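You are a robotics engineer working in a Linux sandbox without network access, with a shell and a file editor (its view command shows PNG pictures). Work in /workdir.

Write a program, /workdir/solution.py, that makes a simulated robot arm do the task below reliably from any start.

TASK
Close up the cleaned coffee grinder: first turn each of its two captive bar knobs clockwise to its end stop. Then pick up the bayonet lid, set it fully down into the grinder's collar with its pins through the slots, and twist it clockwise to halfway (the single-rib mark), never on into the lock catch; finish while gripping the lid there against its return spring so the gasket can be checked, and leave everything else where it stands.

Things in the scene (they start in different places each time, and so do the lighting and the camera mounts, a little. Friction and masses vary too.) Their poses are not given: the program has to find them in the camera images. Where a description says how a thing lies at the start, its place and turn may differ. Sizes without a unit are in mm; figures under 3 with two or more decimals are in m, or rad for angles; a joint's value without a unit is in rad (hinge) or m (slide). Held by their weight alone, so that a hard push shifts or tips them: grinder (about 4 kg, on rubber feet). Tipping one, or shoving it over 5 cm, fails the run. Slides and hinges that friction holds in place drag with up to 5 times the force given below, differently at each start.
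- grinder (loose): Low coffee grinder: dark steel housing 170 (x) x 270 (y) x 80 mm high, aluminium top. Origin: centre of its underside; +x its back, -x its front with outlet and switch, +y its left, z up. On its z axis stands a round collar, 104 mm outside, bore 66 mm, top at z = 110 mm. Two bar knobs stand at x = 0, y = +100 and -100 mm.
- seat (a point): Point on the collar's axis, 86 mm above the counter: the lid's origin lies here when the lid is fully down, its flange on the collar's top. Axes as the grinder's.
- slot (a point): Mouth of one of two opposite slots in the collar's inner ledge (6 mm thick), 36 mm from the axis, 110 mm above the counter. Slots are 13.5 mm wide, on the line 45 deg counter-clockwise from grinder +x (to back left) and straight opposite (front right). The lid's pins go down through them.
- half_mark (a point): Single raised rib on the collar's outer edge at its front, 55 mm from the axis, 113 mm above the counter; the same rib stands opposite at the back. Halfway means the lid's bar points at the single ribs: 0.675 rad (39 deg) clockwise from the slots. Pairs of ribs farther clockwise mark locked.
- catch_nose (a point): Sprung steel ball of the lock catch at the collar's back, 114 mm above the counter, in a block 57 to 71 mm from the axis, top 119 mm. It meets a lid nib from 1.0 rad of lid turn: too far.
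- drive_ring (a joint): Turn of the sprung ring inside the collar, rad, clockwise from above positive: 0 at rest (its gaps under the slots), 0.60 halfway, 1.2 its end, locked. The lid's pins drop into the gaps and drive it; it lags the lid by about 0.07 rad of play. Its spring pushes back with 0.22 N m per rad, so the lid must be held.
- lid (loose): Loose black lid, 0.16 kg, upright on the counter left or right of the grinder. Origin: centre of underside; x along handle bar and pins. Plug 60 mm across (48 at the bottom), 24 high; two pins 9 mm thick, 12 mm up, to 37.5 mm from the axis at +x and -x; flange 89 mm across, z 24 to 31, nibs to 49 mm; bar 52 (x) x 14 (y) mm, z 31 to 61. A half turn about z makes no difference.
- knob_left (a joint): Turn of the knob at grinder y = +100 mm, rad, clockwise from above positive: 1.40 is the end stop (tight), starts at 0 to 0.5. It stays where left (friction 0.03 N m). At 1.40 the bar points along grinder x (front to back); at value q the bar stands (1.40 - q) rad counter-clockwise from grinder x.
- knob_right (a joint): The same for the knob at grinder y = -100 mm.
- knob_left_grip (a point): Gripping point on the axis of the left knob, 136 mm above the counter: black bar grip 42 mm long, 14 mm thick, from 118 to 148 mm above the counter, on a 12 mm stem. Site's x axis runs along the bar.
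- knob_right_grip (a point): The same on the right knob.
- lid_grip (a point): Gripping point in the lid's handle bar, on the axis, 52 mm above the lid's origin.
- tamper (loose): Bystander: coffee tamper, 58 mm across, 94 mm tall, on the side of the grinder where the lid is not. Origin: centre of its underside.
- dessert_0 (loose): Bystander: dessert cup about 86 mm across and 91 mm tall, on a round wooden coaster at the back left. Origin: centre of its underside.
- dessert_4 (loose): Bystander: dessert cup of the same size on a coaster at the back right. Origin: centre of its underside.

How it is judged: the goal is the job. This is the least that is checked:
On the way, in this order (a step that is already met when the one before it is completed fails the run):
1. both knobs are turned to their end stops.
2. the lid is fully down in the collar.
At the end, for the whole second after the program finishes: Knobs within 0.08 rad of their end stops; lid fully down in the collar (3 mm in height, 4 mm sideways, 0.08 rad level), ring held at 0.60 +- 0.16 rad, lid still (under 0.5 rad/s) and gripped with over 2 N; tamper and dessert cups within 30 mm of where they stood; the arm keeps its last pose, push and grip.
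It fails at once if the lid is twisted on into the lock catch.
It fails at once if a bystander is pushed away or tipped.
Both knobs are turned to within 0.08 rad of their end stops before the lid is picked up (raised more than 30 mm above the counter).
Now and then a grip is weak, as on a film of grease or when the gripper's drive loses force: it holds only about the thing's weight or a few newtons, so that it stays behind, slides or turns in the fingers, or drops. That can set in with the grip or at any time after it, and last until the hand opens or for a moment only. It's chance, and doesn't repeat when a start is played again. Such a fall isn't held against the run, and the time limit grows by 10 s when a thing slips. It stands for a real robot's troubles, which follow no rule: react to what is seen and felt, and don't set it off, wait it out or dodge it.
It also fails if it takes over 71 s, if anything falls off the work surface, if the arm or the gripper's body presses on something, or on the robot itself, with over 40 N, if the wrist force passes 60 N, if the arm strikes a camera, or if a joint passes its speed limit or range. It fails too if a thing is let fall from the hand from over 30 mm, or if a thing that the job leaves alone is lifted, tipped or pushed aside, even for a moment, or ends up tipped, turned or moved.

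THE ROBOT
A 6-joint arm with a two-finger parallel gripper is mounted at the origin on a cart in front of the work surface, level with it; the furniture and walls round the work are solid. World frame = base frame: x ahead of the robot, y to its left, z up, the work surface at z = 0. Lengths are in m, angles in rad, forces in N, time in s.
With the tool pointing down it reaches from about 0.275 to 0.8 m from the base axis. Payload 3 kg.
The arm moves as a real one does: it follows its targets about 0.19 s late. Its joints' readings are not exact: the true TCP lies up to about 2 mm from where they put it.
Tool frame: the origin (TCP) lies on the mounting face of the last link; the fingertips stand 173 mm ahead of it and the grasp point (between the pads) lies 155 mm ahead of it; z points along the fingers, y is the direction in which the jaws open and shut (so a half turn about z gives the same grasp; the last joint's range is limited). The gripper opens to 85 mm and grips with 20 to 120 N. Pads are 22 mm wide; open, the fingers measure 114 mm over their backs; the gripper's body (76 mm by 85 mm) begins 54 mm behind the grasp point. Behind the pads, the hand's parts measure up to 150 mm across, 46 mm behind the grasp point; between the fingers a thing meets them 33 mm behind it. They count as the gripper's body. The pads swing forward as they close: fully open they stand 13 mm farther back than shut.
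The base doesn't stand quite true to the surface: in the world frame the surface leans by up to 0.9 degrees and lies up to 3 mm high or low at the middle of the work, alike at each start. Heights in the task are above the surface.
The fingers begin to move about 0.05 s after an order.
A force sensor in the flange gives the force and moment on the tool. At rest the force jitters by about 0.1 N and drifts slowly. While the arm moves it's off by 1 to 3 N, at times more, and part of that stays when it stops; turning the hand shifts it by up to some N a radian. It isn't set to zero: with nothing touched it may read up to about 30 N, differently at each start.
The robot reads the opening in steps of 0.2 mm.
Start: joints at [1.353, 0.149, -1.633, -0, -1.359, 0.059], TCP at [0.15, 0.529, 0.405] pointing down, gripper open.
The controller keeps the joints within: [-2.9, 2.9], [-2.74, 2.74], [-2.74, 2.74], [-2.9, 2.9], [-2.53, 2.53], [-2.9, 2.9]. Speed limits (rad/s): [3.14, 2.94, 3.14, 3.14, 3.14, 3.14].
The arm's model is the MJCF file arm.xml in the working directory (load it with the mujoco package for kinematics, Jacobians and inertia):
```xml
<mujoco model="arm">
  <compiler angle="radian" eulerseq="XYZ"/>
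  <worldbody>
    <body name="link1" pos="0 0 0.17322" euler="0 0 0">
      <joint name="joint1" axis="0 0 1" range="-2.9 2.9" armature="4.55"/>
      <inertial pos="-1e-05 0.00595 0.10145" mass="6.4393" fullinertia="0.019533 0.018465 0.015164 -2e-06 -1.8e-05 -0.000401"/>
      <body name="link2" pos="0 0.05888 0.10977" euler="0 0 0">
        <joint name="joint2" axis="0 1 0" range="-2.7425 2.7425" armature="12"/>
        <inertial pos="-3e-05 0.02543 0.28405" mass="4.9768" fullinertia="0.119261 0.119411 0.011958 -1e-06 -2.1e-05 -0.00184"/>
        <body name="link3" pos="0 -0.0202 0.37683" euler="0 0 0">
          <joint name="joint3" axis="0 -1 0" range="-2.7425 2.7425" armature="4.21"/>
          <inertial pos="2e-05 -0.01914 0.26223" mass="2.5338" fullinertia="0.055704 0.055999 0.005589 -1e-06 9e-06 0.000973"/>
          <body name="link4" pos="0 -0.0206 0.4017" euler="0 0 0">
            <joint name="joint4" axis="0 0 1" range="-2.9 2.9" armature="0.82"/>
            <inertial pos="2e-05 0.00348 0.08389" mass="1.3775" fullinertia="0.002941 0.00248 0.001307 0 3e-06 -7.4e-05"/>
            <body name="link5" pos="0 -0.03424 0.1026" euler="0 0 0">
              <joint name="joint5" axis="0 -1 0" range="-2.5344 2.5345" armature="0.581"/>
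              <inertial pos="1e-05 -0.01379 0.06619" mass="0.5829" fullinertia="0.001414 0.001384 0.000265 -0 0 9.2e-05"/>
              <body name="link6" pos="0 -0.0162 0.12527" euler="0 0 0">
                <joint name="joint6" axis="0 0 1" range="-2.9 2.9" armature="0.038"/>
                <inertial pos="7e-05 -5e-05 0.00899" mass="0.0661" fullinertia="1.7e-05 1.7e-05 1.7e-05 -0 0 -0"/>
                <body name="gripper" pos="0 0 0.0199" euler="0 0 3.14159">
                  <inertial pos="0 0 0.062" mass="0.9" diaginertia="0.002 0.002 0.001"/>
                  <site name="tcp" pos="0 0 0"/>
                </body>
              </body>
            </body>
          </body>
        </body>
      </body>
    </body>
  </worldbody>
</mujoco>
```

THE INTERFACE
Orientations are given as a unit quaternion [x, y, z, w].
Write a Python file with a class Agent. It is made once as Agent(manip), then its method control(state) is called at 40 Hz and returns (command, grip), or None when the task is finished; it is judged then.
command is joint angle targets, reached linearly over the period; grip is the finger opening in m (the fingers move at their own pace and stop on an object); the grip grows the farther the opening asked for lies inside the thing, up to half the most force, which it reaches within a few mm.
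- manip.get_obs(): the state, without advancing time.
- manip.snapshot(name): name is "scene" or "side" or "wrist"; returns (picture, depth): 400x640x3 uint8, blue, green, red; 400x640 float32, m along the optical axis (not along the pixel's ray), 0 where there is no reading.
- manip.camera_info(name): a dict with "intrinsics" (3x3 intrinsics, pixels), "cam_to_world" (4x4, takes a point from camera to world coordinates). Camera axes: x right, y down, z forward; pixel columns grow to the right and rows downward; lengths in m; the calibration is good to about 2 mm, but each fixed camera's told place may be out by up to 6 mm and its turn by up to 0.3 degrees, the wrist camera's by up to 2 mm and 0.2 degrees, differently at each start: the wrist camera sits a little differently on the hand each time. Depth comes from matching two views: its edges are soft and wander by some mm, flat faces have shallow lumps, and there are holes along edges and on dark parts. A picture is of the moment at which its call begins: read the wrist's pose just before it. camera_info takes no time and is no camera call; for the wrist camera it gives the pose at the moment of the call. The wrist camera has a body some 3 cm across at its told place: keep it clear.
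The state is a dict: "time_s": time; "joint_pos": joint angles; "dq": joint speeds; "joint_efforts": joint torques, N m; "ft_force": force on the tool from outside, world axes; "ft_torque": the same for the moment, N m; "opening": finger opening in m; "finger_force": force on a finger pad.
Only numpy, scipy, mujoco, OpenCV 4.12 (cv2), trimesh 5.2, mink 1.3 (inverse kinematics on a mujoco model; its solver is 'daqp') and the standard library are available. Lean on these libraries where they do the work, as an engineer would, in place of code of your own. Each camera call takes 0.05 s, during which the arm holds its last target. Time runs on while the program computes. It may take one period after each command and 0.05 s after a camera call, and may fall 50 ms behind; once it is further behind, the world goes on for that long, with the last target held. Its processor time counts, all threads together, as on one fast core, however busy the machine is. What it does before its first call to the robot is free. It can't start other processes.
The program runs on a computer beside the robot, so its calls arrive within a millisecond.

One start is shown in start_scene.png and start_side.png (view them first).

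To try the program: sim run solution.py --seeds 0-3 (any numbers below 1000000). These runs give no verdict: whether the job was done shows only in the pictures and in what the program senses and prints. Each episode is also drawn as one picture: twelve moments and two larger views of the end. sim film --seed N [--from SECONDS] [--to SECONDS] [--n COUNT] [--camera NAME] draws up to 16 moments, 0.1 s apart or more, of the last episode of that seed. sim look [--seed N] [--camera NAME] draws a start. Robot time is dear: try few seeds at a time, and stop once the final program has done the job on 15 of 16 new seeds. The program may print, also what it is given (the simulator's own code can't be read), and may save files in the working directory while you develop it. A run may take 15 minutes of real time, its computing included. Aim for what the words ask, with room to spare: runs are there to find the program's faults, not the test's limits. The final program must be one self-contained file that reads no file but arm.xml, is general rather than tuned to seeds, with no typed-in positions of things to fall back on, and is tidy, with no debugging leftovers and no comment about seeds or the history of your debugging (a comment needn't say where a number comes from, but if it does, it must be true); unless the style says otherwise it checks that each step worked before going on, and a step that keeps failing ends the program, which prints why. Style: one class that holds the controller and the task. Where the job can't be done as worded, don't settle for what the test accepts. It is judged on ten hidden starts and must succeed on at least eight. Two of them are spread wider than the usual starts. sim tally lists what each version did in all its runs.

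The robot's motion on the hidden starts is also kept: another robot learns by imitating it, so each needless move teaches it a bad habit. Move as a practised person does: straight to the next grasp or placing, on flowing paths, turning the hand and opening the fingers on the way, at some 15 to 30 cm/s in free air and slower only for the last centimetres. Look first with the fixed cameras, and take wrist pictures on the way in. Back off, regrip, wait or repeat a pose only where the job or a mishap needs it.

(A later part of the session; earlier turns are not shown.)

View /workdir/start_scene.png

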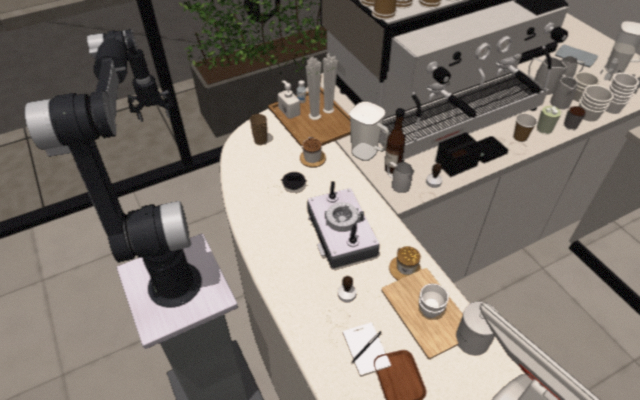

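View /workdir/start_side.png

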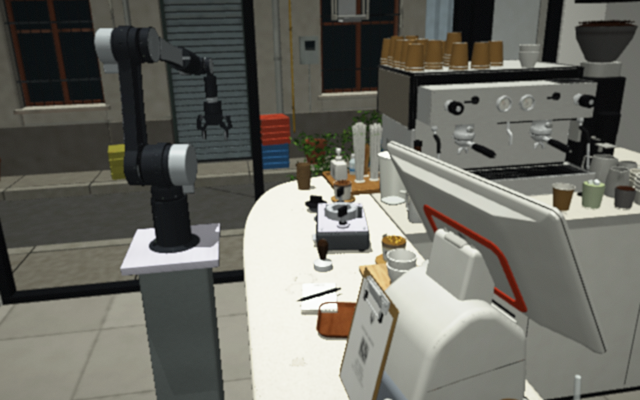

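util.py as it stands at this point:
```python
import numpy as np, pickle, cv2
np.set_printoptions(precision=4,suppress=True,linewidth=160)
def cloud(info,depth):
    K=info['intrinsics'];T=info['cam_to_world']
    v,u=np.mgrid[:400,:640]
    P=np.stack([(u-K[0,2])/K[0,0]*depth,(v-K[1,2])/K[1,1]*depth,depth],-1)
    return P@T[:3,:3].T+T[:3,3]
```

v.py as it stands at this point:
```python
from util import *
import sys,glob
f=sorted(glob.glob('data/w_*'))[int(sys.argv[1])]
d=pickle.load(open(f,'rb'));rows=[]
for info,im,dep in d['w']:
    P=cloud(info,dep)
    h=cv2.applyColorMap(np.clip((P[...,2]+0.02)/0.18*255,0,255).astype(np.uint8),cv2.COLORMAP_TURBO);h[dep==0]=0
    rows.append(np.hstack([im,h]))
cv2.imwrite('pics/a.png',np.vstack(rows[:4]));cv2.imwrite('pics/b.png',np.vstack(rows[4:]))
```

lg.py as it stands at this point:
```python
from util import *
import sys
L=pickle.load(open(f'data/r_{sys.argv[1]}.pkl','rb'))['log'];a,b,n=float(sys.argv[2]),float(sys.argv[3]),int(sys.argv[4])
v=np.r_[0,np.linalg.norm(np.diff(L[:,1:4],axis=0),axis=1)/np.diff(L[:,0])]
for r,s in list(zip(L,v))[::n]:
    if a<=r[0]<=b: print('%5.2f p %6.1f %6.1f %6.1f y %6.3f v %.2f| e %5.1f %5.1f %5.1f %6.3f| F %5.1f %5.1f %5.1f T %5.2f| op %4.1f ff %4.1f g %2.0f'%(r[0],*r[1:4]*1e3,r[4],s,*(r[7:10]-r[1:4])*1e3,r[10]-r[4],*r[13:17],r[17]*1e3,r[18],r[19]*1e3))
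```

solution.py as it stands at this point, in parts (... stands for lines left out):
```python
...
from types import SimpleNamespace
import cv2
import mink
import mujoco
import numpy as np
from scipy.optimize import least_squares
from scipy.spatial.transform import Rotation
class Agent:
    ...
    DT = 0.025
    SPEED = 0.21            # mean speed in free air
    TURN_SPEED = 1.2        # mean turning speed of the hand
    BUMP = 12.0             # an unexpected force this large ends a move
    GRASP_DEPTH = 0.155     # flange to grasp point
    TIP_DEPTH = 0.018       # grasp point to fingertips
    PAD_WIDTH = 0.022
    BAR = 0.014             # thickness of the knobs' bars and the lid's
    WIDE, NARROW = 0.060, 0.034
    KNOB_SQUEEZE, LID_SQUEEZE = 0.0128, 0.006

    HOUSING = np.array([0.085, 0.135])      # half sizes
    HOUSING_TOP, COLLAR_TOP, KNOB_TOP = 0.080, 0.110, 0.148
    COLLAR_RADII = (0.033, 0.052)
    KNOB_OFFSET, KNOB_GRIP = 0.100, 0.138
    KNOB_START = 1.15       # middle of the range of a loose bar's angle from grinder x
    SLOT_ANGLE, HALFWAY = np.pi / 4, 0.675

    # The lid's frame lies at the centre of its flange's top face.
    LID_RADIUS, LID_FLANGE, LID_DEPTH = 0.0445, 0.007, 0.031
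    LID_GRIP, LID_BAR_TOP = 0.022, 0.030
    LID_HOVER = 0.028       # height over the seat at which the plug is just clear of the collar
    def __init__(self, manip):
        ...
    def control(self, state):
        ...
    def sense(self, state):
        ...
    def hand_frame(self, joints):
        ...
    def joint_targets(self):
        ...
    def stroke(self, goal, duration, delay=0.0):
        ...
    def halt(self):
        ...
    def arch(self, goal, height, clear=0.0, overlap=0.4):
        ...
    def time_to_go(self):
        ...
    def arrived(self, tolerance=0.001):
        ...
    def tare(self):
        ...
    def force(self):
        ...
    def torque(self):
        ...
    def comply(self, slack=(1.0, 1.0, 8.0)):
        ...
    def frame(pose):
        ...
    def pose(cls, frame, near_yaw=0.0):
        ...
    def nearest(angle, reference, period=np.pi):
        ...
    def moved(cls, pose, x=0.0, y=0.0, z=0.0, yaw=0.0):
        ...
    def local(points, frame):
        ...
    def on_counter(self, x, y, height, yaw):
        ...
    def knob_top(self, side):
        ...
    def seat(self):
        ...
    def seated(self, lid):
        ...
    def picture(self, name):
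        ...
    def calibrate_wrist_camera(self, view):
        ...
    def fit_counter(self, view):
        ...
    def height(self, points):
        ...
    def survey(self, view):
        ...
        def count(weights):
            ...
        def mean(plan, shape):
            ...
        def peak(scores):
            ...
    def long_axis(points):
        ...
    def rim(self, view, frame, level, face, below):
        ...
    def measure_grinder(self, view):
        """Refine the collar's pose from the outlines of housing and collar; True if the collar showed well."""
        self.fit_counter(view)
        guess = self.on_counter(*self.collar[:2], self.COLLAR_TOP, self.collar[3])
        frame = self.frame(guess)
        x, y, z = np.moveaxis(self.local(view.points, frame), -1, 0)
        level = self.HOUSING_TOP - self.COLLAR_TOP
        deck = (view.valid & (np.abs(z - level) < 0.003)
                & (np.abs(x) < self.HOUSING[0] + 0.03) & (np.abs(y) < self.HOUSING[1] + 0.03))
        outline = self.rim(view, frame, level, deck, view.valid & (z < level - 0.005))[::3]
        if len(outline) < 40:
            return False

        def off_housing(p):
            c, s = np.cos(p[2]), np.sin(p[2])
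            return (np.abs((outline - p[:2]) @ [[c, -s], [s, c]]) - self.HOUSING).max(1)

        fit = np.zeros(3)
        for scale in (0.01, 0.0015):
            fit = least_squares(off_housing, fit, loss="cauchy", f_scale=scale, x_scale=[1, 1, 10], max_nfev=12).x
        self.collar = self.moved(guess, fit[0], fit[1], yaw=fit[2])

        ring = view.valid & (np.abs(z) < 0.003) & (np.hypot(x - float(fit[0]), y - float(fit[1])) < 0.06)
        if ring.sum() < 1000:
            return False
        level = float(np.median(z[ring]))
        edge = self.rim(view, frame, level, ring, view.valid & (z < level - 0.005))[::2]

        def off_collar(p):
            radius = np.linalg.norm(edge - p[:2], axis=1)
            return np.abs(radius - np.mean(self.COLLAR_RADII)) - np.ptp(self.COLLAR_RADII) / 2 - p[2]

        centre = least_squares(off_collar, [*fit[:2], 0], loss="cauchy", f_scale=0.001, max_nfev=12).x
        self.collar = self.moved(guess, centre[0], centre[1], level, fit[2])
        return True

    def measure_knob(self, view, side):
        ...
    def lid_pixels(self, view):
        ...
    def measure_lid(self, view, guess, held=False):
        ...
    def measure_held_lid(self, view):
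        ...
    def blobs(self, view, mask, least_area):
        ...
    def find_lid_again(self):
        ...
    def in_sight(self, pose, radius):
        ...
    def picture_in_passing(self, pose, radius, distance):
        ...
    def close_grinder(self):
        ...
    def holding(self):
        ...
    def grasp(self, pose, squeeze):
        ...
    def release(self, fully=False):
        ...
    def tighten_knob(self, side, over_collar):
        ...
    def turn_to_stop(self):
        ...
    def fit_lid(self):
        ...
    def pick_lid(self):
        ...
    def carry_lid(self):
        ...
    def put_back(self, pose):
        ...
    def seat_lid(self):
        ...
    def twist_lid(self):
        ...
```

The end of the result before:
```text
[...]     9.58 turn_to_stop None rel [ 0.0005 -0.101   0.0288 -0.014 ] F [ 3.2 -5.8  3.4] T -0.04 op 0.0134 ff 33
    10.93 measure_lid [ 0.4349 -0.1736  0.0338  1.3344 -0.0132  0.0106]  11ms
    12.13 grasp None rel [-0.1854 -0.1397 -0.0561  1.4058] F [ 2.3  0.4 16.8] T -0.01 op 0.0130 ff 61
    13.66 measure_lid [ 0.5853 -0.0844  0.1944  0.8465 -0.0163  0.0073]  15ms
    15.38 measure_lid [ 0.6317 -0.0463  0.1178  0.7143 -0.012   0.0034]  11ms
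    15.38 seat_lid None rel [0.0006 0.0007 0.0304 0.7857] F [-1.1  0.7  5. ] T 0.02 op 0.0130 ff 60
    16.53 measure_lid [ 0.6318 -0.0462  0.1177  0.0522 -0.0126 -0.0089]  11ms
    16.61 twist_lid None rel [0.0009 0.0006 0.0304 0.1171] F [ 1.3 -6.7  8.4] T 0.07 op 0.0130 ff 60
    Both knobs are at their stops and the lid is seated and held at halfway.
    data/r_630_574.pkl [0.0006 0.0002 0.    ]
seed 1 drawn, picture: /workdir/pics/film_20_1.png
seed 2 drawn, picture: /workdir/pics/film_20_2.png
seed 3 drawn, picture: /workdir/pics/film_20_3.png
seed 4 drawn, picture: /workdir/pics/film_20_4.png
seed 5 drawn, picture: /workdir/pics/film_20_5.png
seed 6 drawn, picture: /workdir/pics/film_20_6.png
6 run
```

```bash
cd /workdir; cat > rp.py <<'E'
from util import *
import glob,solution
class M:
    def get_obs(s): return s.p['obs']
    def camera_info(s,n): return s.p['info']
    def snapshot(s,n): return s.p['im'],s.p['dep']
m=M();A=solution.Agent(m)
def load(i): return pickle.load(open(f'data/r_{i}.pkl' if '/' not in i else i,'rb'))
def view(p):
    m.p=p;A.state=p['obs'];A.collar=p['collar'];A.lid=p['lid'];A.counter=p['counter'];A.camera_shift=p['shift']
    return A.picture(p['name'])
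E
cat > v.py <<'E'
from rp import *
p=load('535_158')['pics'][5];v=view(p);d=A.lid_pixels(v);a=p['im'].copy();a[d]=(0,0,255)
r1=np.hstack([p['im'],a])
p=load('595_1361')['pics'][3];v=view(p)
R=[];f=A.rim
def rim(*a):R.append(f(*a));return R[-1]
A.rim=rim;A.measure_grinder(v);print(p['collar'],A.collar)
b=np.zeros((400,640,3),np.uint8)
cv2.rectangle(b,(320-270,200-170),(320+270,200+170),(0,90,0))
for r in R:
    for x,y in r: cv2.circle(b,(int(320-y*2000),int(200-x*2000)),1,(255,255,255))
cv2.imwrite('pics/a.png',np.vstack([r1,np.hstack([p['im'],b])]))
E
python v.py; python lg.py 595_1361 8.3 10.5 3;python lg.py 470_243 8 10.2 3
```

View /workdir/pics/a.png

```text
[ 0.6098 -0.0028  0.1067 -0.2459 -0.0103  0.006 ] [ 0.6106 -0.003   0.1068 -0.185  -0.0087  0.0063]
 8.30 p  633.5   90.5  136.9 y  0.846 v 0.04| e   0.0   1.1  -3.1 -0.004| F   0.1   0.3  -1.5 T -0.01| op 35.6 ff  0.0 g 34
 8.38 p  633.6   90.9  135.3 y  0.843 v 0.01| e  -0.0   0.7  -1.5 -0.002| F  -0.0   0.0   0.0 T  0.00| op 34.0 ff  0.0 g 13
 8.45 p  633.8   91.2  134.9 y  0.842 v 0.01| e  -0.3   0.4  -1.1 -0.001| F  -0.0   0.0   0.0 T  0.00| op 24.5 ff  0.0 g 13
 8.53 p  633.6   91.9  134.8 y  0.842 v 0.02| e  -0.1  -0.3  -1.0 -0.001| F  -1.5  10.0   5.5 T  0.05| op 13.8 ff  9.5 g 13
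 8.60 p  633.5   92.2  134.8 y  0.842 v 0.00| e  -0.2  -0.5  -0.9 -0.003| F -10.3   8.6  13.6 T  0.07| op 13.6 ff 33.9 g 13
 8.68 p  633.6   92.2  134.8 y  0.842 v 0.00| e  -0.4  -0.6  -0.8 -0.027| F -11.6   8.1  14.6 T  0.08| op 13.6 ff 34.0 g 13
 8.75 p  633.5   92.2  134.8 y  0.837 v 0.00| e  -0.6  -0.7  -0.7 -0.074| F -11.9   8.2  14.6 T  0.08| op 13.6 ff 34.0 g 13
 8.82 p  633.5   92.2  134.7 y  0.818 v 0.00| e  -0.7  -0.7  -0.5 -0.131| F -11.6   8.6  16.4 T  0.08| op 13.6 ff 34.2 g 13
 8.90 p  633.4   92.2  134.7 y  0.780 v 0.00| e  -0.9  -0.8  -0.3 -0.189| F -10.1   9.3  21.3 T  0.09| op 13.6 ff 34.9 g 13
 8.97 p  633.4   92.3  134.7 y  0.719 v 0.00| e  -1.0  -0.8  -0.1 -0.239| F -10.5  12.0  22.4 T  0.09| op 13.6 ff 35.0 g 13
 9.05 p  633.3   92.4  134.6 y  0.639 v 0.01| e  -1.1  -0.9   0.2 -0.277| F -11.7  13.4  25.7 T  0.10| op 13.6 ff 35.8 g 13
 9.12 p  633.1   92.7  134.6 y  0.543 v 0.00| e  -1.2  -1.1   0.6 -0.299| F -14.1  11.2  31.0 T  0.10| op 13.6 ff 36.2 g 13
 9.20 p  633.0   92.9  134.5 y  0.436 v 0.00| e  -1.4  -1.3   1.0 -0.303| F -16.2  11.2  34.2 T  0.10| op 13.6 ff 36.6 g 13
 9.28 p  633.0   93.2  134.5 y  0.324 v 0.00| e  -1.6  -1.5   1.4 -0.289| F -18.0  10.6  36.0 T  0.10| op 13.6 ff 37.0 g 13
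 9.35 p  632.9   93.4  134.5 y  0.215 v 0.00| e  -1.8  -1.7   1.9 -0.258| F -18.8   9.5  37.3 T  0.11| op 13.6 ff 37.1 g 13
 9.43 p  632.7   93.6  134.6 y  0.115 v 0.00| e  -1.8  -1.8   2.2 -0.211| F -14.5   8.5  31.3 T  0.10| op 13.6 ff 36.1 g 13
 9.50 p  632.5   93.8  134.7 y  0.029 v 0.00| e  -1.8  -1.9   2.4 -0.166| F  -9.0   8.2  25.8 T  0.12| op 13.6 ff 35.3 g 13
 9.57 p  632.4   94.0  134.7 y -0.040 v 0.00| e  -1.7  -2.0   2.6 -0.115| F  -4.5   8.5  21.9 T  0.12| op 13.6 ff 34.7 g 13
 9.65 p  632.3   94.1  134.8 y -0.090 v 0.00| e  -1.7  -2.0   2.7 -0.080| F  -1.1   8.9  18.3 T  0.12| op 13.6 ff 34.2 g 13
 9.72 p  632.2   94.2  134.8 y -0.124 v 0.00| e  -1.6  -1.9   2.8 -0.061| F   0.9   9.1  15.5 T  0.12| op 13.6 ff 33.9 g 13
 9.80 p  632.2   94.3  134.8 y -0.149 v 0.00| e  -1.6  -1.9   2.9 -0.051| F   1.9   9.1  14.1 T  0.13| op 13.6 ff 33.8 g 13
 9.88 p  632.2   94.3  134.8 y -0.168 v 0.00| e  -1.5  -1.8   3.0 -0.047| F   2.3   8.9  13.6 T  0.12| op 13.6 ff 33.8 g 13
 9.95 p  632.2   94.4  134.8 y -0.186 v 0.00| e  -1.5  -1.8   3.1 -0.044| F   2.5   8.6  13.2 T  0.12| op 13.6 ff 33.8 g 13
10.03 p  632.2   94.4  134.8 y -0.202 v 0.00| e  -1.4  -1.7   3.1 -0.043| F   2.8   8.4  13.1 T  0.12| op 13.6 ff 33.8 g 13
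10.10 p  632.2   94.5  134.8 y -0.217 v 0.00| e  -1.4  -1.6   3.2 -0.043| F   3.0   8.3  12.6 T  0.12| op 13.6 ff 33.8 g 13
10.18 p  632.2   94.5  134.8 y -0.232 v 0.00| e  -1.3  -1.6   3.3 -0.043| F   3.2   8.0  12.9 T  0.13| op 13.6 ff 33.7 g 13
10.25 p  632.2   94.6  134.8 y -0.247 v 0.00| e  -1.3  -1.5   3.3 -0.042| F   3.5   8.0  12.7 T  0.13| op 13.6 ff 33.7 g 13
10.32 p  632.2   94.6  134.8 y -0.261 v 0.00| e   0.0  -0.0  -0.0  0.005| F   3.5   7.3  12.4 T  0.45| op 13.6 ff 34.8 g 60
10.40 p  631.8   94.4  134.4 y -0.270 v 0.00| e   0.4   0.2   0.8  0.013| F  -0.2   0.1   3.0 T  0.18| op 19.4 ff  0.0 g 60
10.47 p  631.7   94.5  134.3 y -0.268 v 0.00| e   0.5   0.1   7.2  0.011| F  -1.0  -1.5   0.5 T  0.07| op 30.5 ff  0.0 g 60
 8.00 p  487.6  178.0  137.8 y  1.289 v 0.02| e  -1.0   1.4  -2.0  0.004| F  -0.0   0.0   0.0 T  0.00| op 34.0 ff  0.0 g 13
 8.07 p  487.2  178.6  137.1 y  1.290 v 0.01| e  -0.6   0.8  -1.3  0.002| F  -0.0   0.0   0.0 T  0.00| op 31.5 ff  0.0 g 13
 8.15 p  487.0  179.0  136.7 y  1.292 v 0.01| e  -0.3   0.4  -0.8  0.001| F   0.0   0.0   0.2 T  0.00| op 20.6 ff  0.0 g 13
 8.22 p  485.8  179.5  136.5 y  1.292 v 0.01| e   0.6  -0.1  -0.5  0.001| F  -7.6  18.4  20.2 T -0.20| op 13.6 ff 33.6 g 13
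 8.30 p  485.8  179.6  136.5 y  1.292 v 0.00| e   0.3  -0.2  -0.2 -0.011| F -10.8  16.2  25.0 T -0.30| op 13.6 ff 34.6 g 13
 8.38 p  485.8  179.6  136.5 y  1.292 v 0.00| e   0.1  -0.3   0.0 -0.045| F -11.2  16.0  25.3 T -0.32| op 13.6 ff 34.6 g 13
 8.45 p  485.8  179.6  136.5 y  1.283 v 0.00| e  -0.2  -0.4   0.3 -0.092| F -11.6  16.0  25.5 T -0.12| op 13.6 ff 33.7 g 13
 8.53 p  485.8  179.6  136.5 y  1.259 v 0.00| e  -0.4  -0.5   0.6 -0.142| F -12.3  15.7  25.8 T  0.09| op 13.6 ff 33.7 g 13
 8.60 p  485.8  179.6  136.5 y  1.216 v 0.00| e  -0.7  -0.6   0.8 -0.190| F -12.9  15.5  26.4 T  0.12| op 13.6 ff 33.7 g 13
 8.68 p  485.7  179.6  136.4 y  1.154 v 0.00| e  -0.9  -0.6   1.2 -0.235| F -11.5  13.6  30.7 T  0.12| op 13.6 ff 34.6 g 13
 8.75 p  485.7  179.6  136.4 y  1.076 v 0.00| e  -1.1  -0.7   1.6 -0.272| F -11.7  12.9  32.1 T  0.13| op 13.6 ff 34.6 g 13
 8.82 p  485.7  179.6  136.4 y  0.982 v 0.00| e  -1.3  -0.7   2.0 -0.301| F -12.4  12.3  33.0 T  0.12| op 13.6 ff 34.6 g 13
 8.90 p  485.6  179.6  136.5 y  0.876 v 0.00| e  -1.4  -0.7   2.3 -0.319| F -10.9  10.0  31.9 T  0.10| op 13.6 ff 34.5 g 13
 8.97 p  485.4  179.5  136.5 y  0.762 v 0.00| e  -1.4  -0.7   2.6 -0.328| F  -6.2   5.9  27.2 T  0.07| op 13.6 ff 33.7 g 13
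 9.05 p  485.2  179.6  136.6 y  0.642 v 0.00| e  -1.2  -0.8   2.7 -0.325| F  -1.7  -1.2  21.2 T  0.03| op 13.6 ff 33.2 g 13
 9.12 p  485.1  179.6  136.6 y  0.522 v 0.00| e  -1.1  -0.9   2.8 -0.312| F   2.2  -3.2  17.4 T -0.04| op 13.6 ff 33.1 g 13
 9.20 p  485.0  179.6  136.7 y  0.405 v 0.00| e  -1.0  -0.9   2.9 -0.288| F   4.6  -3.5  14.9 T -0.08| op 13.6 ff 32.9 g 13
 9.28 p  485.0  179.7  136.7 y  0.295 v 0.00| e  -0.9  -0.9   3.0 -0.255| F   5.8  -3.2  13.1 T -0.14| op 13.6 ff 32.8 g 13
 9.35 p  485.0  179.7  136.7 y  0.196 v 0.00| e  -0.8  -1.0   3.0 -0.213| F   6.5  -2.6  12.9 T -0.20| op 13.6 ff 32.8 g 13
 9.43 p  485.0  179.7  136.7 y  0.111 v 0.00| e  -0.7  -1.0   3.1 -0.174| F   6.9  -2.0  11.8 T -0.25| op 13.6 ff 32.8 g 13
 9.50 p  485.0  179.7  136.7 y  0.042 v 0.00| e  -0.6  -1.0   3.2 -0.134| F   7.1  -1.4  12.0 T -0.30| op 13.6 ff 32.8 g 13
 9.57 p  484.9  179.8  136.7 y -0.013 v 0.00| e  -0.5  -1.0   3.2 -0.094| F   7.2  -0.8  12.0 T -0.34| op 13.6 ff 32.8 g 13
 9.65 p  485.0  179.8  136.7 y -0.053 v 0.00| e  -0.4  -1.0   3.3 -0.069| F   7.3   0.0  12.8 T -0.39| op 13.6 ff 32.8 g 13
 9.72 p  484.9  179.8  136.7 y -0.080 v 0.00| e  -0.3  -1.0   3.3 -0.056| F   7.4   0.4  12.4 T -0.41| op 13.6 ff 32.9 g 13
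 9.80 p  484.9  179.8  136.7 y -0.102 v 0.00| e  -0.2  -1.0   3.4 -0.050| F   7.4   0.7  12.4 T -0.43| op 13.6 ff 32.9 g 13
 9.88 p  484.9  179.8  136.7 y -0.119 v 0.00| e  -0.1  -1.1   3.5 -0.047| F   7.3   0.9  12.4 T -0.43| op 13.6 ff 32.8 g 13
 9.95 p  484.9  179.8  136.7 y -0.134 v 0.00| e   0.0   0.0  -0.0  0.005| F   6.4   1.3  12.3 T -0.07| op 13.6 ff 33.2 g 60
10.03 p  484.9  179.7  136.6 y -0.143 v 0.01| e   0.0   0.1   0.5  0.013| F   8.2  -2.0   3.2 T -0.40| op 19.4 ff  0.0 g 60
10.10 p  484.9  179.7  136.5 y -0.140 v 0.00| e   0.1   0.1   6.9  0.011| F   8.7  -3.2   0.2 T -0.53| op 30.5 ff  0.0 g 60
10.18 p  484.9  179.7  136.6 y -0.135 v 0.00| e   0.1   0.1  18.8  0.006| F   8.8  -3.3  -0.1 T -0.55| op 41.8 ff  0.0 g 60
```

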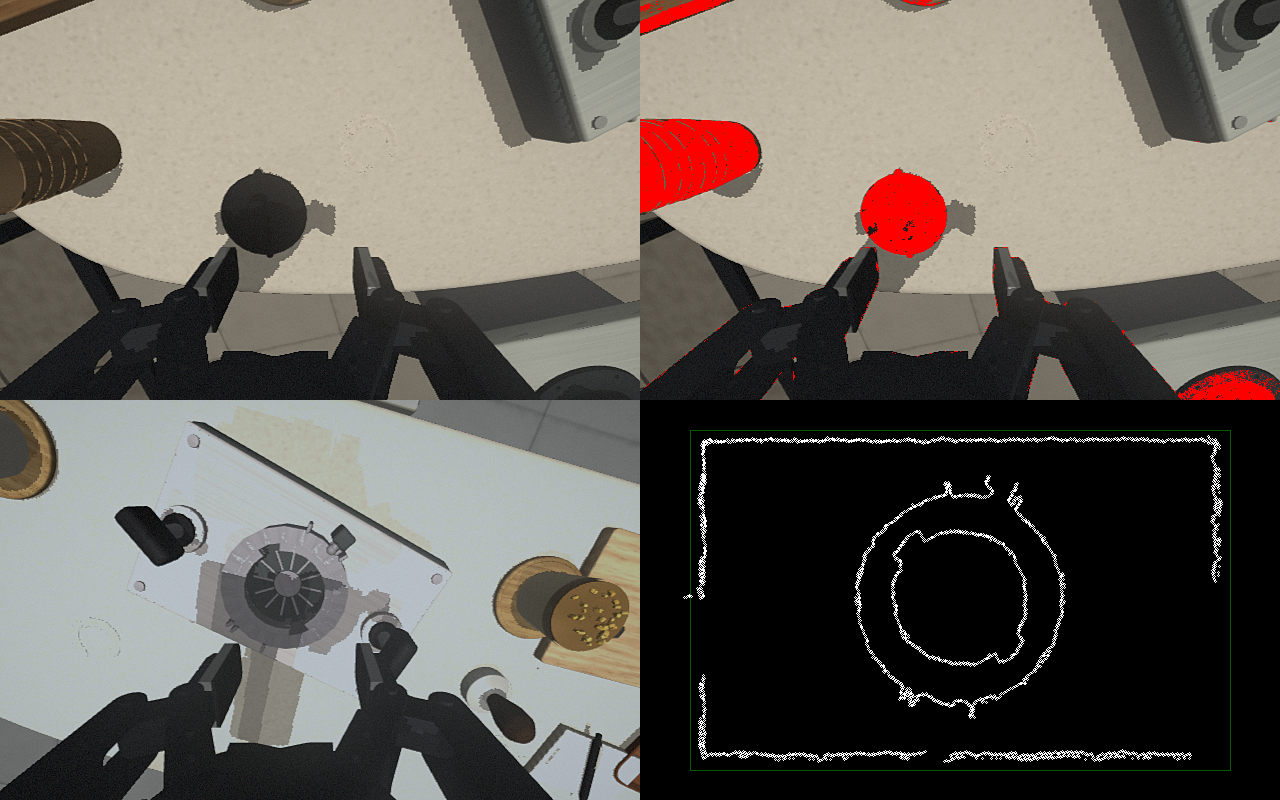

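```bash
cd /workdir; cat > edh.py <<'E'
s=open('solution.py').read()
def rep(a,b):
    global s
    assert s.count(a)==1,a
    s=s.replace(a,b);open('solution.py','w').write(s)
def between(a,b): return s[s.index(a):s.index(b)]
E
python - <<'E'
from edh import *
rep("""    HOUSING_TOP, COLLAR_TOP,""","""    DECK = HOUSING - 0.006                  # the aluminium top is inset
    HOUSING_TOP, COLLAR_TOP,""")
rep("- self.HOUSING).max(1)","- self.DECK).max(1)")
import edh; edh.s=edh.s.replace("off_housing","off_deck"); rep("outlines of housing and collar","outlines of deck and collar")
E
cat > v.py <<'E'
from rp import *
from scipy.optimize import least_squares
R=[];f=A.rim
def rim(*a):R.append(f(*a));return R[-1]
A.rim=rim
for fn in sorted(glob.glob('data/r_*')):
    d=load(fn);print(fn)
    for j in (2,3,4):
        v=view(d['pics'][j]);ok=A.measure_grinder(v);print(j,ok,A.collar[:4],'hand',A.pose(v.hand)[:4],end=' ')
        for s in(1,-1):
            k=A.measure_knob(v,s)
            if k is not None: print(s,(k[:2]*1000).round(1),k[3].round(3),(A.local(k[:3],A.frame(np.r_[A.knob_top(s)[:3],k[3:]]))[1]*1000).round(1),end=' | ')
        print()
    for p in d['pics'][5:]:
        v=view(p);held=p['obs']['opening']<0.02
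        l=A.measure_held_lid(v) if held else A.measure_lid(v,A.lid)
        e=R[-1];r=least_squares(lambda p:np.linalg.norm(e-p[:2],axis=1)-p[2],[0,0,.0445],loss='cauchy',f_scale=0.001)
        print('   lid',held,l,len(e),r.x[2].round(4),np.mean(abs(r.fun)<0.0015).round(2), A.pose(np.linalg.inv(v.hand)@A.frame(l)) if held else '')
E
python v.py
```

```text
data/r_470_243.pkl
2 True [ 0.4725  0.08    0.1089 -0.1296] hand [0.4453 0.0047 0.2218 1.0367] -1 [459.9 -18.8] 1.098 -0.1 | 
3 True [ 0.4735  0.0802  0.1088 -0.1258] hand [0.4703 0.0556 0.2213 0.333 ] 1 [487.  179.5] 1.232 -0.8 | -1 [461.1 -18.4] -0.004 0.3 | 
4 True [ 0.4736  0.0814  0.1087 -0.1245] hand [0.4795 0.1331 0.2169 0.7884] 1 [487.  180.7] 1.292 -0.9 | 
   lid False [ 0.4124  0.3572  0.0272 -0.1645 -0.0117 -0.    ] 346 0.0429 0.87 
   lid True [ 0.4656  0.1267  0.1915  0.5271 -0.0138  0.0086] 348 0.0431 0.9 [ 0.001  -0.0003 -0.0229  0.     -0.0006  0.0027]
   lid True [ 0.4746  0.0799  0.1158  0.659  -0.0105 -0.0007] 488 0.0439 0.56 [ 0.0017 -0.0006 -0.0229 -0.     -0.0034 -0.0034]
   lid True [ 0.475   0.0791  0.1156 -0.0033 -0.0099  0.0029] 436 0.0431 0.61 [ 0.0017 -0.0003 -0.023  -0.     -0.0004 -0.0003]
   lid True [ 0.475   0.0792  0.1157 -0.0085 -0.0082  0.0056] 484 0.0436 0.65 [ 0.0017 -0.0003 -0.0229  0.      0.0013  0.0025]
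data/r_535_158.pkl
2 True [ 0.5356 -0.0394  0.1104  0.2713] hand [ 0.553  -0.1109  0.2273  1.4444] -1 [ 562.6 -135.3] 1.458 -0.0 | 
3 True [ 0.5364 -0.0389  0.1106  0.276 ] hand [ 0.5415 -0.0578  0.2221  0.7611] 1 [510.3  57.7] 1.537 -0.9 | -1 [ 563.5 -133.8] 0.377 1.0 | 
4 True [ 0.5364 -0.0374  0.1108  0.2774] hand [0.5209 0.0114 0.2185 1.1766] 1 [510.2  59.1] 1.526 -1.0 | 
   lid False None 381 0.0426 0.86 
   lid False [ 0.4127  0.3432  0.0286 -0.1598 -0.0043  0.0054] 503 0.0431 0.91 
   lid False [ 0.4126  0.3441  0.0285 -0.1707 -0.0051  0.0041] 518 0.0431 0.9 
   lid True [ 0.5235  0.0035  0.1932  0.9462 -0.0014  0.0029] 528 0.0429 0.94 [ 0.0007 -0.0001 -0.0233 -0.     -0.0014 -0.003 ]
   lid True [ 0.5371 -0.0385  0.1176  1.0619 -0.0077  0.0024] 431 0.0438 0.76 [ 0.0012 -0.0003 -0.0233 -0.     -0.0021 -0.0036]
   lid True [ 0.5376 -0.0387  0.1176  0.4001 -0.0074  0.011 ] 481 0.0436 0.75 [ 0.0013  0.0002 -0.0232  0.0001  0.0045  0.004 ]
   lid True [ 0.5377 -0.0389  0.1177  0.3949 -0.0119  0.0139] 445 0.0435 0.76 [ 0.0013 -0.0001 -0.0232  0.0001  0.0014  0.0085]
data/r_555_539.pkl
2 True [0.5577 0.0319 0.1113 0.0549] hand [0.5317 0.1509 0.2139 1.2114] 1 [552.8 132.1] 1.398 -0.4 | 
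3 True [0.5582 0.0297 0.1113 0.051 ] hand [0.5598 0.0559 0.2224 0.4968] 1 [553.4 128.4] 0.019 -1.5 | -1 [564.6 -70.1] 1.33 -1.0 | 
4 True [0.5573 0.0284 0.1112 0.0502] hand [ 0.5642 -0.0436  0.217   1.0699] 1 [547.9 116.9] -0.375 -12.6 | -1 [562.9 -71.2] 1.231 -0.4 | 
   lid False [ 0.3845 -0.273   0.0361  1.2133 -0.0103  0.0028] 357 0.0428 0.86 
   lid False [ 0.3868 -0.2733  0.0353  1.2201 -0.013   0.0108] 459 0.043 0.93 
   lid True [ 0.5373 -0.0151  0.1966  0.882  -0.0077 -0.0032] 318 0.0423 0.94 [ 0.0003 -0.0004 -0.0217 -0.0001 -0.0001 -0.0122]
   lid True [ 0.5592  0.03    0.1175  0.8381  0.0021 -0.0089] 459 0.0577 0.36 [ 0.0009 -0.0006 -0.0218 -0.     -0.0044 -0.0179]
   lid True [ 0.5596  0.0293  0.1171  0.1756 -0.0052 -0.0186] 419 0.0205 0.3 [ 0.001  -0.0005 -0.022  -0.0001 -0.0012 -0.0242]
   lid True [ 0.5596  0.0294  0.1172  0.1691 -0.0077 -0.0175] 438 0.0205 0.31 [ 0.001  -0.0005 -0.0219 -0.0001 -0.0033 -0.0227]
data/r_595_1361.pkl
2 True [ 0.6098 -0.0028  0.1067 -0.2478] hand [ 0.5597 -0.0786  0.2303  0.9197] -1 [585.2 -99.2] 0.989 0.3 | 
3 True [ 0.6106 -0.0029  0.1068 -0.2442] hand [ 0.6066 -0.0215  0.2187  0.2544] 1 [635.7  93.8] 0.852 -1.0 | -1 [ 586.6 -100.4] -0.078 -0.8 | 
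4 True [ 0.611  -0.0023  0.1067 -0.2439] hand [0.6241 0.0479 0.214  0.6666] 1 [636.1  94.4] 0.841 -1.0 | 
   lid False [ 0.4297  0.3926  0.025   0.2447 -0.0066  0.0154] 396 0.043 0.87 
   lid True [0.5947 0.0333 0.1926 0.5651 0.0049 0.002 ] 410 0.0436 0.92 [ 0.0005 -0.0001 -0.0229 -0.      0.0032 -0.0042]
   lid True [ 0.6112 -0.0027  0.1141  0.6006 -0.0103 -0.002 ] 450 0.0602 0.36 [ 0.001  -0.0001 -0.0229 -0.0001 -0.0059 -0.006 ]
   lid True [ 0.6114 -0.0034  0.1141 -0.0623 -0.0084  0.0019] 423 0.0803 0.36 [ 0.001  -0.0002 -0.0229 -0.      0.0006 -0.0039]
   lid True [ 0.6113 -0.0034  0.114  -0.0673 -0.0091 -0.0026] 463 0.0595 0.32 [ 0.0009 -0.0002 -0.023  -0.0001  0.0003 -0.0085]
data/r_630_574.pkl
2 True [ 0.6309 -0.0449  0.1108 -0.0671] hand [0.6203 0.0748 0.2227 1.0946] 1 [638.4  54.8] 0.881 -0.7 | -1 [ 625.4 -129.7] -0.065 14.6 | 
3 True [ 0.6311 -0.0467  0.1106 -0.071 ] hand [ 0.6357 -0.0214  0.2213  0.3747] 1 [638.3  52.3] -0.109 -1.1 | -1 [ 624.7 -146.3] 1.101 -0.5 | 
4 True [ 0.6301 -0.0474  0.1105 -0.0699] hand [ 0.6275 -0.1213  0.2165  0.9464] -1 [ 623.  -146.5] 0.997 0.4 | 
   lid False [ 0.4349 -0.1735  0.0338  1.3347 -0.0097  0.0067] 324 0.0428 0.88 
   lid True [ 0.5853 -0.0844  0.1944  0.8465 -0.0167  0.0063] 462 0.0433 0.96 [-0.0008 -0.0002 -0.0233 -0.     -0.0001 -0.0018]
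   lid True [ 0.6317 -0.0463  0.1178  0.7143 -0.0101  0.0026] 524 0.044 0.65 [-0.0003 -0.0003 -0.0232 -0.     -0.0034 -0.0024]
   lid True [ 0.6318 -0.0462  0.1177  0.0522 -0.0135 -0.0037] 463 0.0439 0.66 [-0.0003 -0.0001 -0.0233 -0.0001 -0.0048 -0.0091]
   lid True [ 0.6318 -0.0462  0.1176  0.0458 -0.014  -0.0098] 463 0.044 0.7 [-0.0003 -0.0001 -0.0234 -0.0001 -0.0055 -0.0152]
data/r_630_604.pkl
2 True [ 0.6362  0.0831  0.1092 -0.2888] hand [0.587  0.0056 0.2315 0.8618] -1 [607.7 -12.1] 0.668 0.5 | 
3 True [ 0.6375  0.0831  0.1091 -0.2792] hand [0.6358 0.0695 0.2222 0.2441] 1 [666.1 178.5] 0.709 -1.3 | -1 [610.2 -12.7] -0.117 0.0 | 
4 True [ 0.6377  0.0841  0.109  -0.2834] hand [0.6545 0.1313 0.2184 0.6168] 1 [666.6 179.6] 0.708 -1.0 | 
   lid False [ 0.4763  0.2739  0.0294  0.5471 -0.0025  0.007 ] 338 0.0428 0.91 
   lid True [ 0.5763  0.1555  0.1921  0.5237 -0.0019  0.0067] 543 0.0429 0.93 [-0.0016 -0.0002 -0.0246  0.      0.0037  0.0024]
   lid True [ 0.6386  0.0831  0.116  -0.1678 -0.0129 -0.0055] 593 0.0437 0.68 [-0.0008 -0.0003 -0.0248 -0.0001 -0.003  -0.0112]
data/r_660_045.pkl
2 True [0.6656 0.0794 0.1092 0.0149] hand [0.6424 0.2007 0.2252 1.1524] 1 [665.  179.2] 1.055 -0.9 | 
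3 True [0.6664 0.0767 0.109  0.0096] hand [0.6689 0.0981 0.2214 0.4722] 1 [665.6 175.5] -0.019 -1.6 | -1 [667.3 -22.7] 1.036 0.3 | 
4 True [0.6656 0.0759 0.1088 0.0087] hand [0.6677 0.0002 0.2106 1.0369] -1 [666.5 -23.6] 0.985 0.2 | 
   lid False [ 0.4606 -0.2679  0.0345  0.6122 -0.0118  0.0022] 326 0.0426 0.84 
   lid True [ 0.6467  0.0404  0.1952  0.7792 -0.0152  0.0005] 570 0.0428 0.93 [-0.0012 -0.0006 -0.0243  0.     -0.0008  0.0033]
   lid True [ 0.6672  0.0774  0.1158  0.7965 -0.0149  0.0005] 569 0.0433 0.69 [-0.0005 -0.0004 -0.0242 -0.     -0.0064  0.0012]
   lid True [ 0.6678  0.0777  0.1156  0.1339 -0.0131 -0.005 ] 572 0.0435 0.69 [-0.0004 -0.0003 -0.0244 -0.0001 -0.0046 -0.0061]
   lid True [ 0.6678  0.0777  0.1156  0.1275 -0.0135 -0.0034] 558 0.0434 0.71 [-0.0004 -0.0003 -0.0244 -0.     -0.0048 -0.0044]
```

```bash
cd /workdir; cat > cal.py <<'E'
from rp import *
from scipy.optimize import least_squares
R=[];f=A.rim
def rim(v,fr,lev,*a):
    e=f(v,fr,lev,*a);R.append((np.c_[e,np.full(len(e),lev)]@fr[:3,:3].T+fr[:3,3])[::4]);return e
A.rim=rim
runs=[]
for fn in sorted(glob.glob('data/r_*')):
    d=load(fn);vs=[]
    for j in (2,4,3):
        p=d['pics'][j];v=view(p);A.measure_grinder(v);Rc=p['info']['cam_to_world'][:3,:3]
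        vs.append((v.eye,Rc,(R[-2]-v.eye)@Rc,(R[-1]-v.eye)@Rc))
    runs.append((A.collar[[0,1,3]],vs))
def res(p,runs,mode):
    s,k=p[0]*mode[0],p[1]*mode[1];o=[p[:2]*1e-6]
    for i,(c,vs) in enumerate(runs):
        g=c+p[6+3*i:9+3*i];Rg=np.array([[np.cos(g[2]),-np.sin(g[2])],[np.sin(g[2]),np.cos(g[2])]])
        for eye,Rc,D,C in vs:
            def w(P):
                r2=(P[:,:2]**2).sum(1)/P[:,2]**2;Q=P.copy();Q[:,:2]*=(1+s+k*r2)[:,None]
                return ((Q@Rc.T+eye)[:,:2]-g[:2])@Rg
            o.append((abs(w(D))-p[2:4]).max(1));r=np.linalg.norm(w(C),axis=1);o.append(np.where(r>.0425,r-p[4],r-p[5]))
    return np.concatenate(o)
for mode in((0,0),(1,0),(0,1),(1,1)):
    r=least_squares(res,np.r_[0,0,.079,.129,.052,.033,np.zeros(3*len(runs))],args=(runs,mode),loss='cauchy',f_scale=0.001);print(mode,r.cost*1e3,r.x[:6])
for run in runs: print(least_squares(res,np.r_[0,0,.079,.129,.052,.033,0,0,0],args=([run],(1,0)),loss='cauchy',f_scale=0.001).x[:6])
A.rim=f
ims=[]
for i in('555_539','595_1361'):
    p=load(i)['pics'][-2];v=view(p)
    def rim(v,fr,lev,face,below):
        a=p['im'].copy();a[face]=(0,0,255);a[below]=(0,120,0);a[v.own]=(255,0,0);ims.append(np.hstack([p['im'],a]));return f(v,fr,lev,face,below)
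    A.rim=rim;A.measure_held_lid(v)
cv2.imwrite('pics/a.png',np.vstack(ims))
E
python cal.py;  python lg.py 555_539 12.1 13.3 2
```

View /workdir/pics/a.png

```text
(0, 0) 4.43361713694082 [0.     0.     0.0783 0.128  0.0516 0.0335]
(1, 0) 4.168580171855123 [0.0141 0.     0.0793 0.1293 0.0522 0.0339]
(0, 1) 4.351849492424689 [0.     0.0136 0.0785 0.1284 0.0517 0.0336]
(1, 1) 4.168500813765747 [ 0.0143 -0.0005  0.0793  0.1293  0.0522  0.0339]
[ 0.0154 -0.      0.0795  0.1293  0.0523  0.0339]
[ 0.0106 -0.      0.079   0.129   0.0521  0.0338]
[ 0.0178 -0.      0.0792  0.1293  0.0524  0.0339]
[0.0078 0.     0.0794 0.1292 0.052  0.0339]
[0.0107 0.     0.0793 0.1293 0.0523 0.0339]
[ 0.0136 -0.      0.0793  0.1291  0.0521  0.0339]
[ 0.0194 -0.      0.0794  0.1293  0.0523  0.0338]
12.12 p  385.5 -272.8   59.3 y  1.214 v 0.00| e  -0.5   0.1  -1.0 -0.000| F   0.9  -0.1  12.2 T  0.00| op 13.4 ff 27.6 g  6
12.18 p  385.6 -273.0   59.4 y  1.214 v 0.00| e  -0.6   0.3  -0.6 -0.001| F   2.5   0.5  17.8 T -0.01| op 12.8 ff 62.6 g  6
12.22 p  385.6 -273.0   59.4 y  1.214 v 0.00| e  -0.6   0.3   2.6 -0.001| F   3.7   0.7  19.0 T -0.01| op 12.8 ff 62.6 g  6
12.28 p  385.6 -273.0   59.4 y  1.214 v 0.00| e  -0.6   0.3   8.8 -0.001| F   4.0   0.8  19.2 T -0.02| op 12.8 ff 62.6 g  6
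12.32 p  385.5 -273.0   59.2 y  1.214 v 0.01| e  -0.5   0.3  18.0 -0.001| F   2.0  -0.3  10.1 T -0.01| op 12.8 ff 60.6 g  6
12.38 p  385.4 -272.9   59.3 y  1.214 v 0.00| e  -0.4   0.2  29.5 -0.001| F   0.4  -0.4   2.2 T -0.00| op 13.2 ff 46.1 g  6
12.43 p  384.0 -272.1   60.7 y  1.214 v 0.06| e   0.0  -0.0  -0.0 -0.000| F   0.1  -0.4  -1.0 T -0.01| op 13.8 ff  8.3 g  6
12.47 p  381.4 -270.6   65.0 y  1.213 v 0.12| e   2.7  -1.6  -4.6  0.000| F  -0.1  -0.7  -1.6 T -0.00| op 14.0 ff  2.3 g  6
12.53 p  380.6 -270.2   69.5 y  1.213 v 0.07| e   3.7  -2.1  -9.6  0.000| F  -0.0   0.1   1.1 T  0.00| op 14.0 ff  2.0 g  6
12.57 p  381.3 -270.6   69.8 y  1.213 v 0.02| e   3.3  -1.9 -10.4  0.000| F   0.0   0.8   0.5 T  0.00| op 14.0 ff  0.9 g  6
12.62 p  383.1 -271.6   68.8 y  1.213 v 0.05| e   1.7  -1.0  -9.9 -0.000| F   0.0   0.7   0.6 T  0.00| op 14.0 ff  1.7 g  6
12.68 p  384.7 -272.6   66.8 y  1.214 v 0.05| e   0.2  -0.1  -8.4 -0.000| F  -0.1   0.4   0.6 T -0.00| op 14.0 ff  2.2 g  6
12.72 p  385.4 -272.9   64.7 y  1.214 v 0.04| e  -0.4   0.2  -6.3 -0.000| F  -0.1   0.4   0.5 T -0.00| op 14.0 ff  2.5 g  6
12.78 p  385.5 -273.0   62.9 y  1.214 v 0.03| e  -0.5   0.3  -4.5 -0.001| F  -0.1   0.5   0.5 T -0.00| op 14.0 ff  2.6 g  6
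12.82 p  385.6 -273.0   61.5 y  1.214 v 0.02| e  -0.6   0.3  -3.1 -0.001| F  -0.0   0.5   0.7 T  0.00| op 14.0 ff  2.8 g  6
12.88 p  385.7 -273.1   60.7 y  1.214 v 0.02| e  -0.7   0.4  -2.3 -0.001| F   0.0   0.5   0.6 T  0.00| op 14.0 ff  2.8 g 60
12.93 p  385.9 -273.2   60.2 y  1.214 v 0.01| e  -0.9   0.5  -1.8 -0.001| F  -0.0   0.3   0.3 T  0.00| op 16.3 ff  0.0 g 60
12.97 p  386.0 -273.3   59.9 y  1.214 v 0.01| e  -1.0   0.6  -1.5 -0.001| F  -0.0   0.1   0.1 T -0.00| op 23.5 ff  0.0 g 60
13.03 p  386.0 -273.3   59.7 y  1.214 v 0.00| e  -1.1   0.6  -1.4 -0.001| F  -0.0  -0.0   0.1 T -0.00| op 30.9 ff  0.0 g 60
13.07 p  386.1 -273.3   59.6 y  1.214 v 0.00| e  -1.1   0.6  -1.2 -0.001| F  -0.0   0.0   0.1 T  0.00| op 38.5 ff  0.0 g 60
13.12 p  386.1 -273.3   59.5 y  1.213 v 0.00| e  -1.1   0.6  -1.2 -0.000| F  -0.1   0.0   0.3 T  0.01| op 45.9 ff  0.0 g 60
13.18 p  386.1 -273.3   59.5 y  1.213 v 0.00| e  -1.1   0.6  -1.1  0.000| F  -0.0   0.0   0.2 T  0.00| op 53.4 ff  0.0 g 60
13.22 p  386.1 -273.3   59.4 y  1.213 v 0.00| e  -1.1   0.6  -1.1  0.000| F  -0.0   0.0   0.0 T  0.00| op 59.5 ff  0.0 g 34
```

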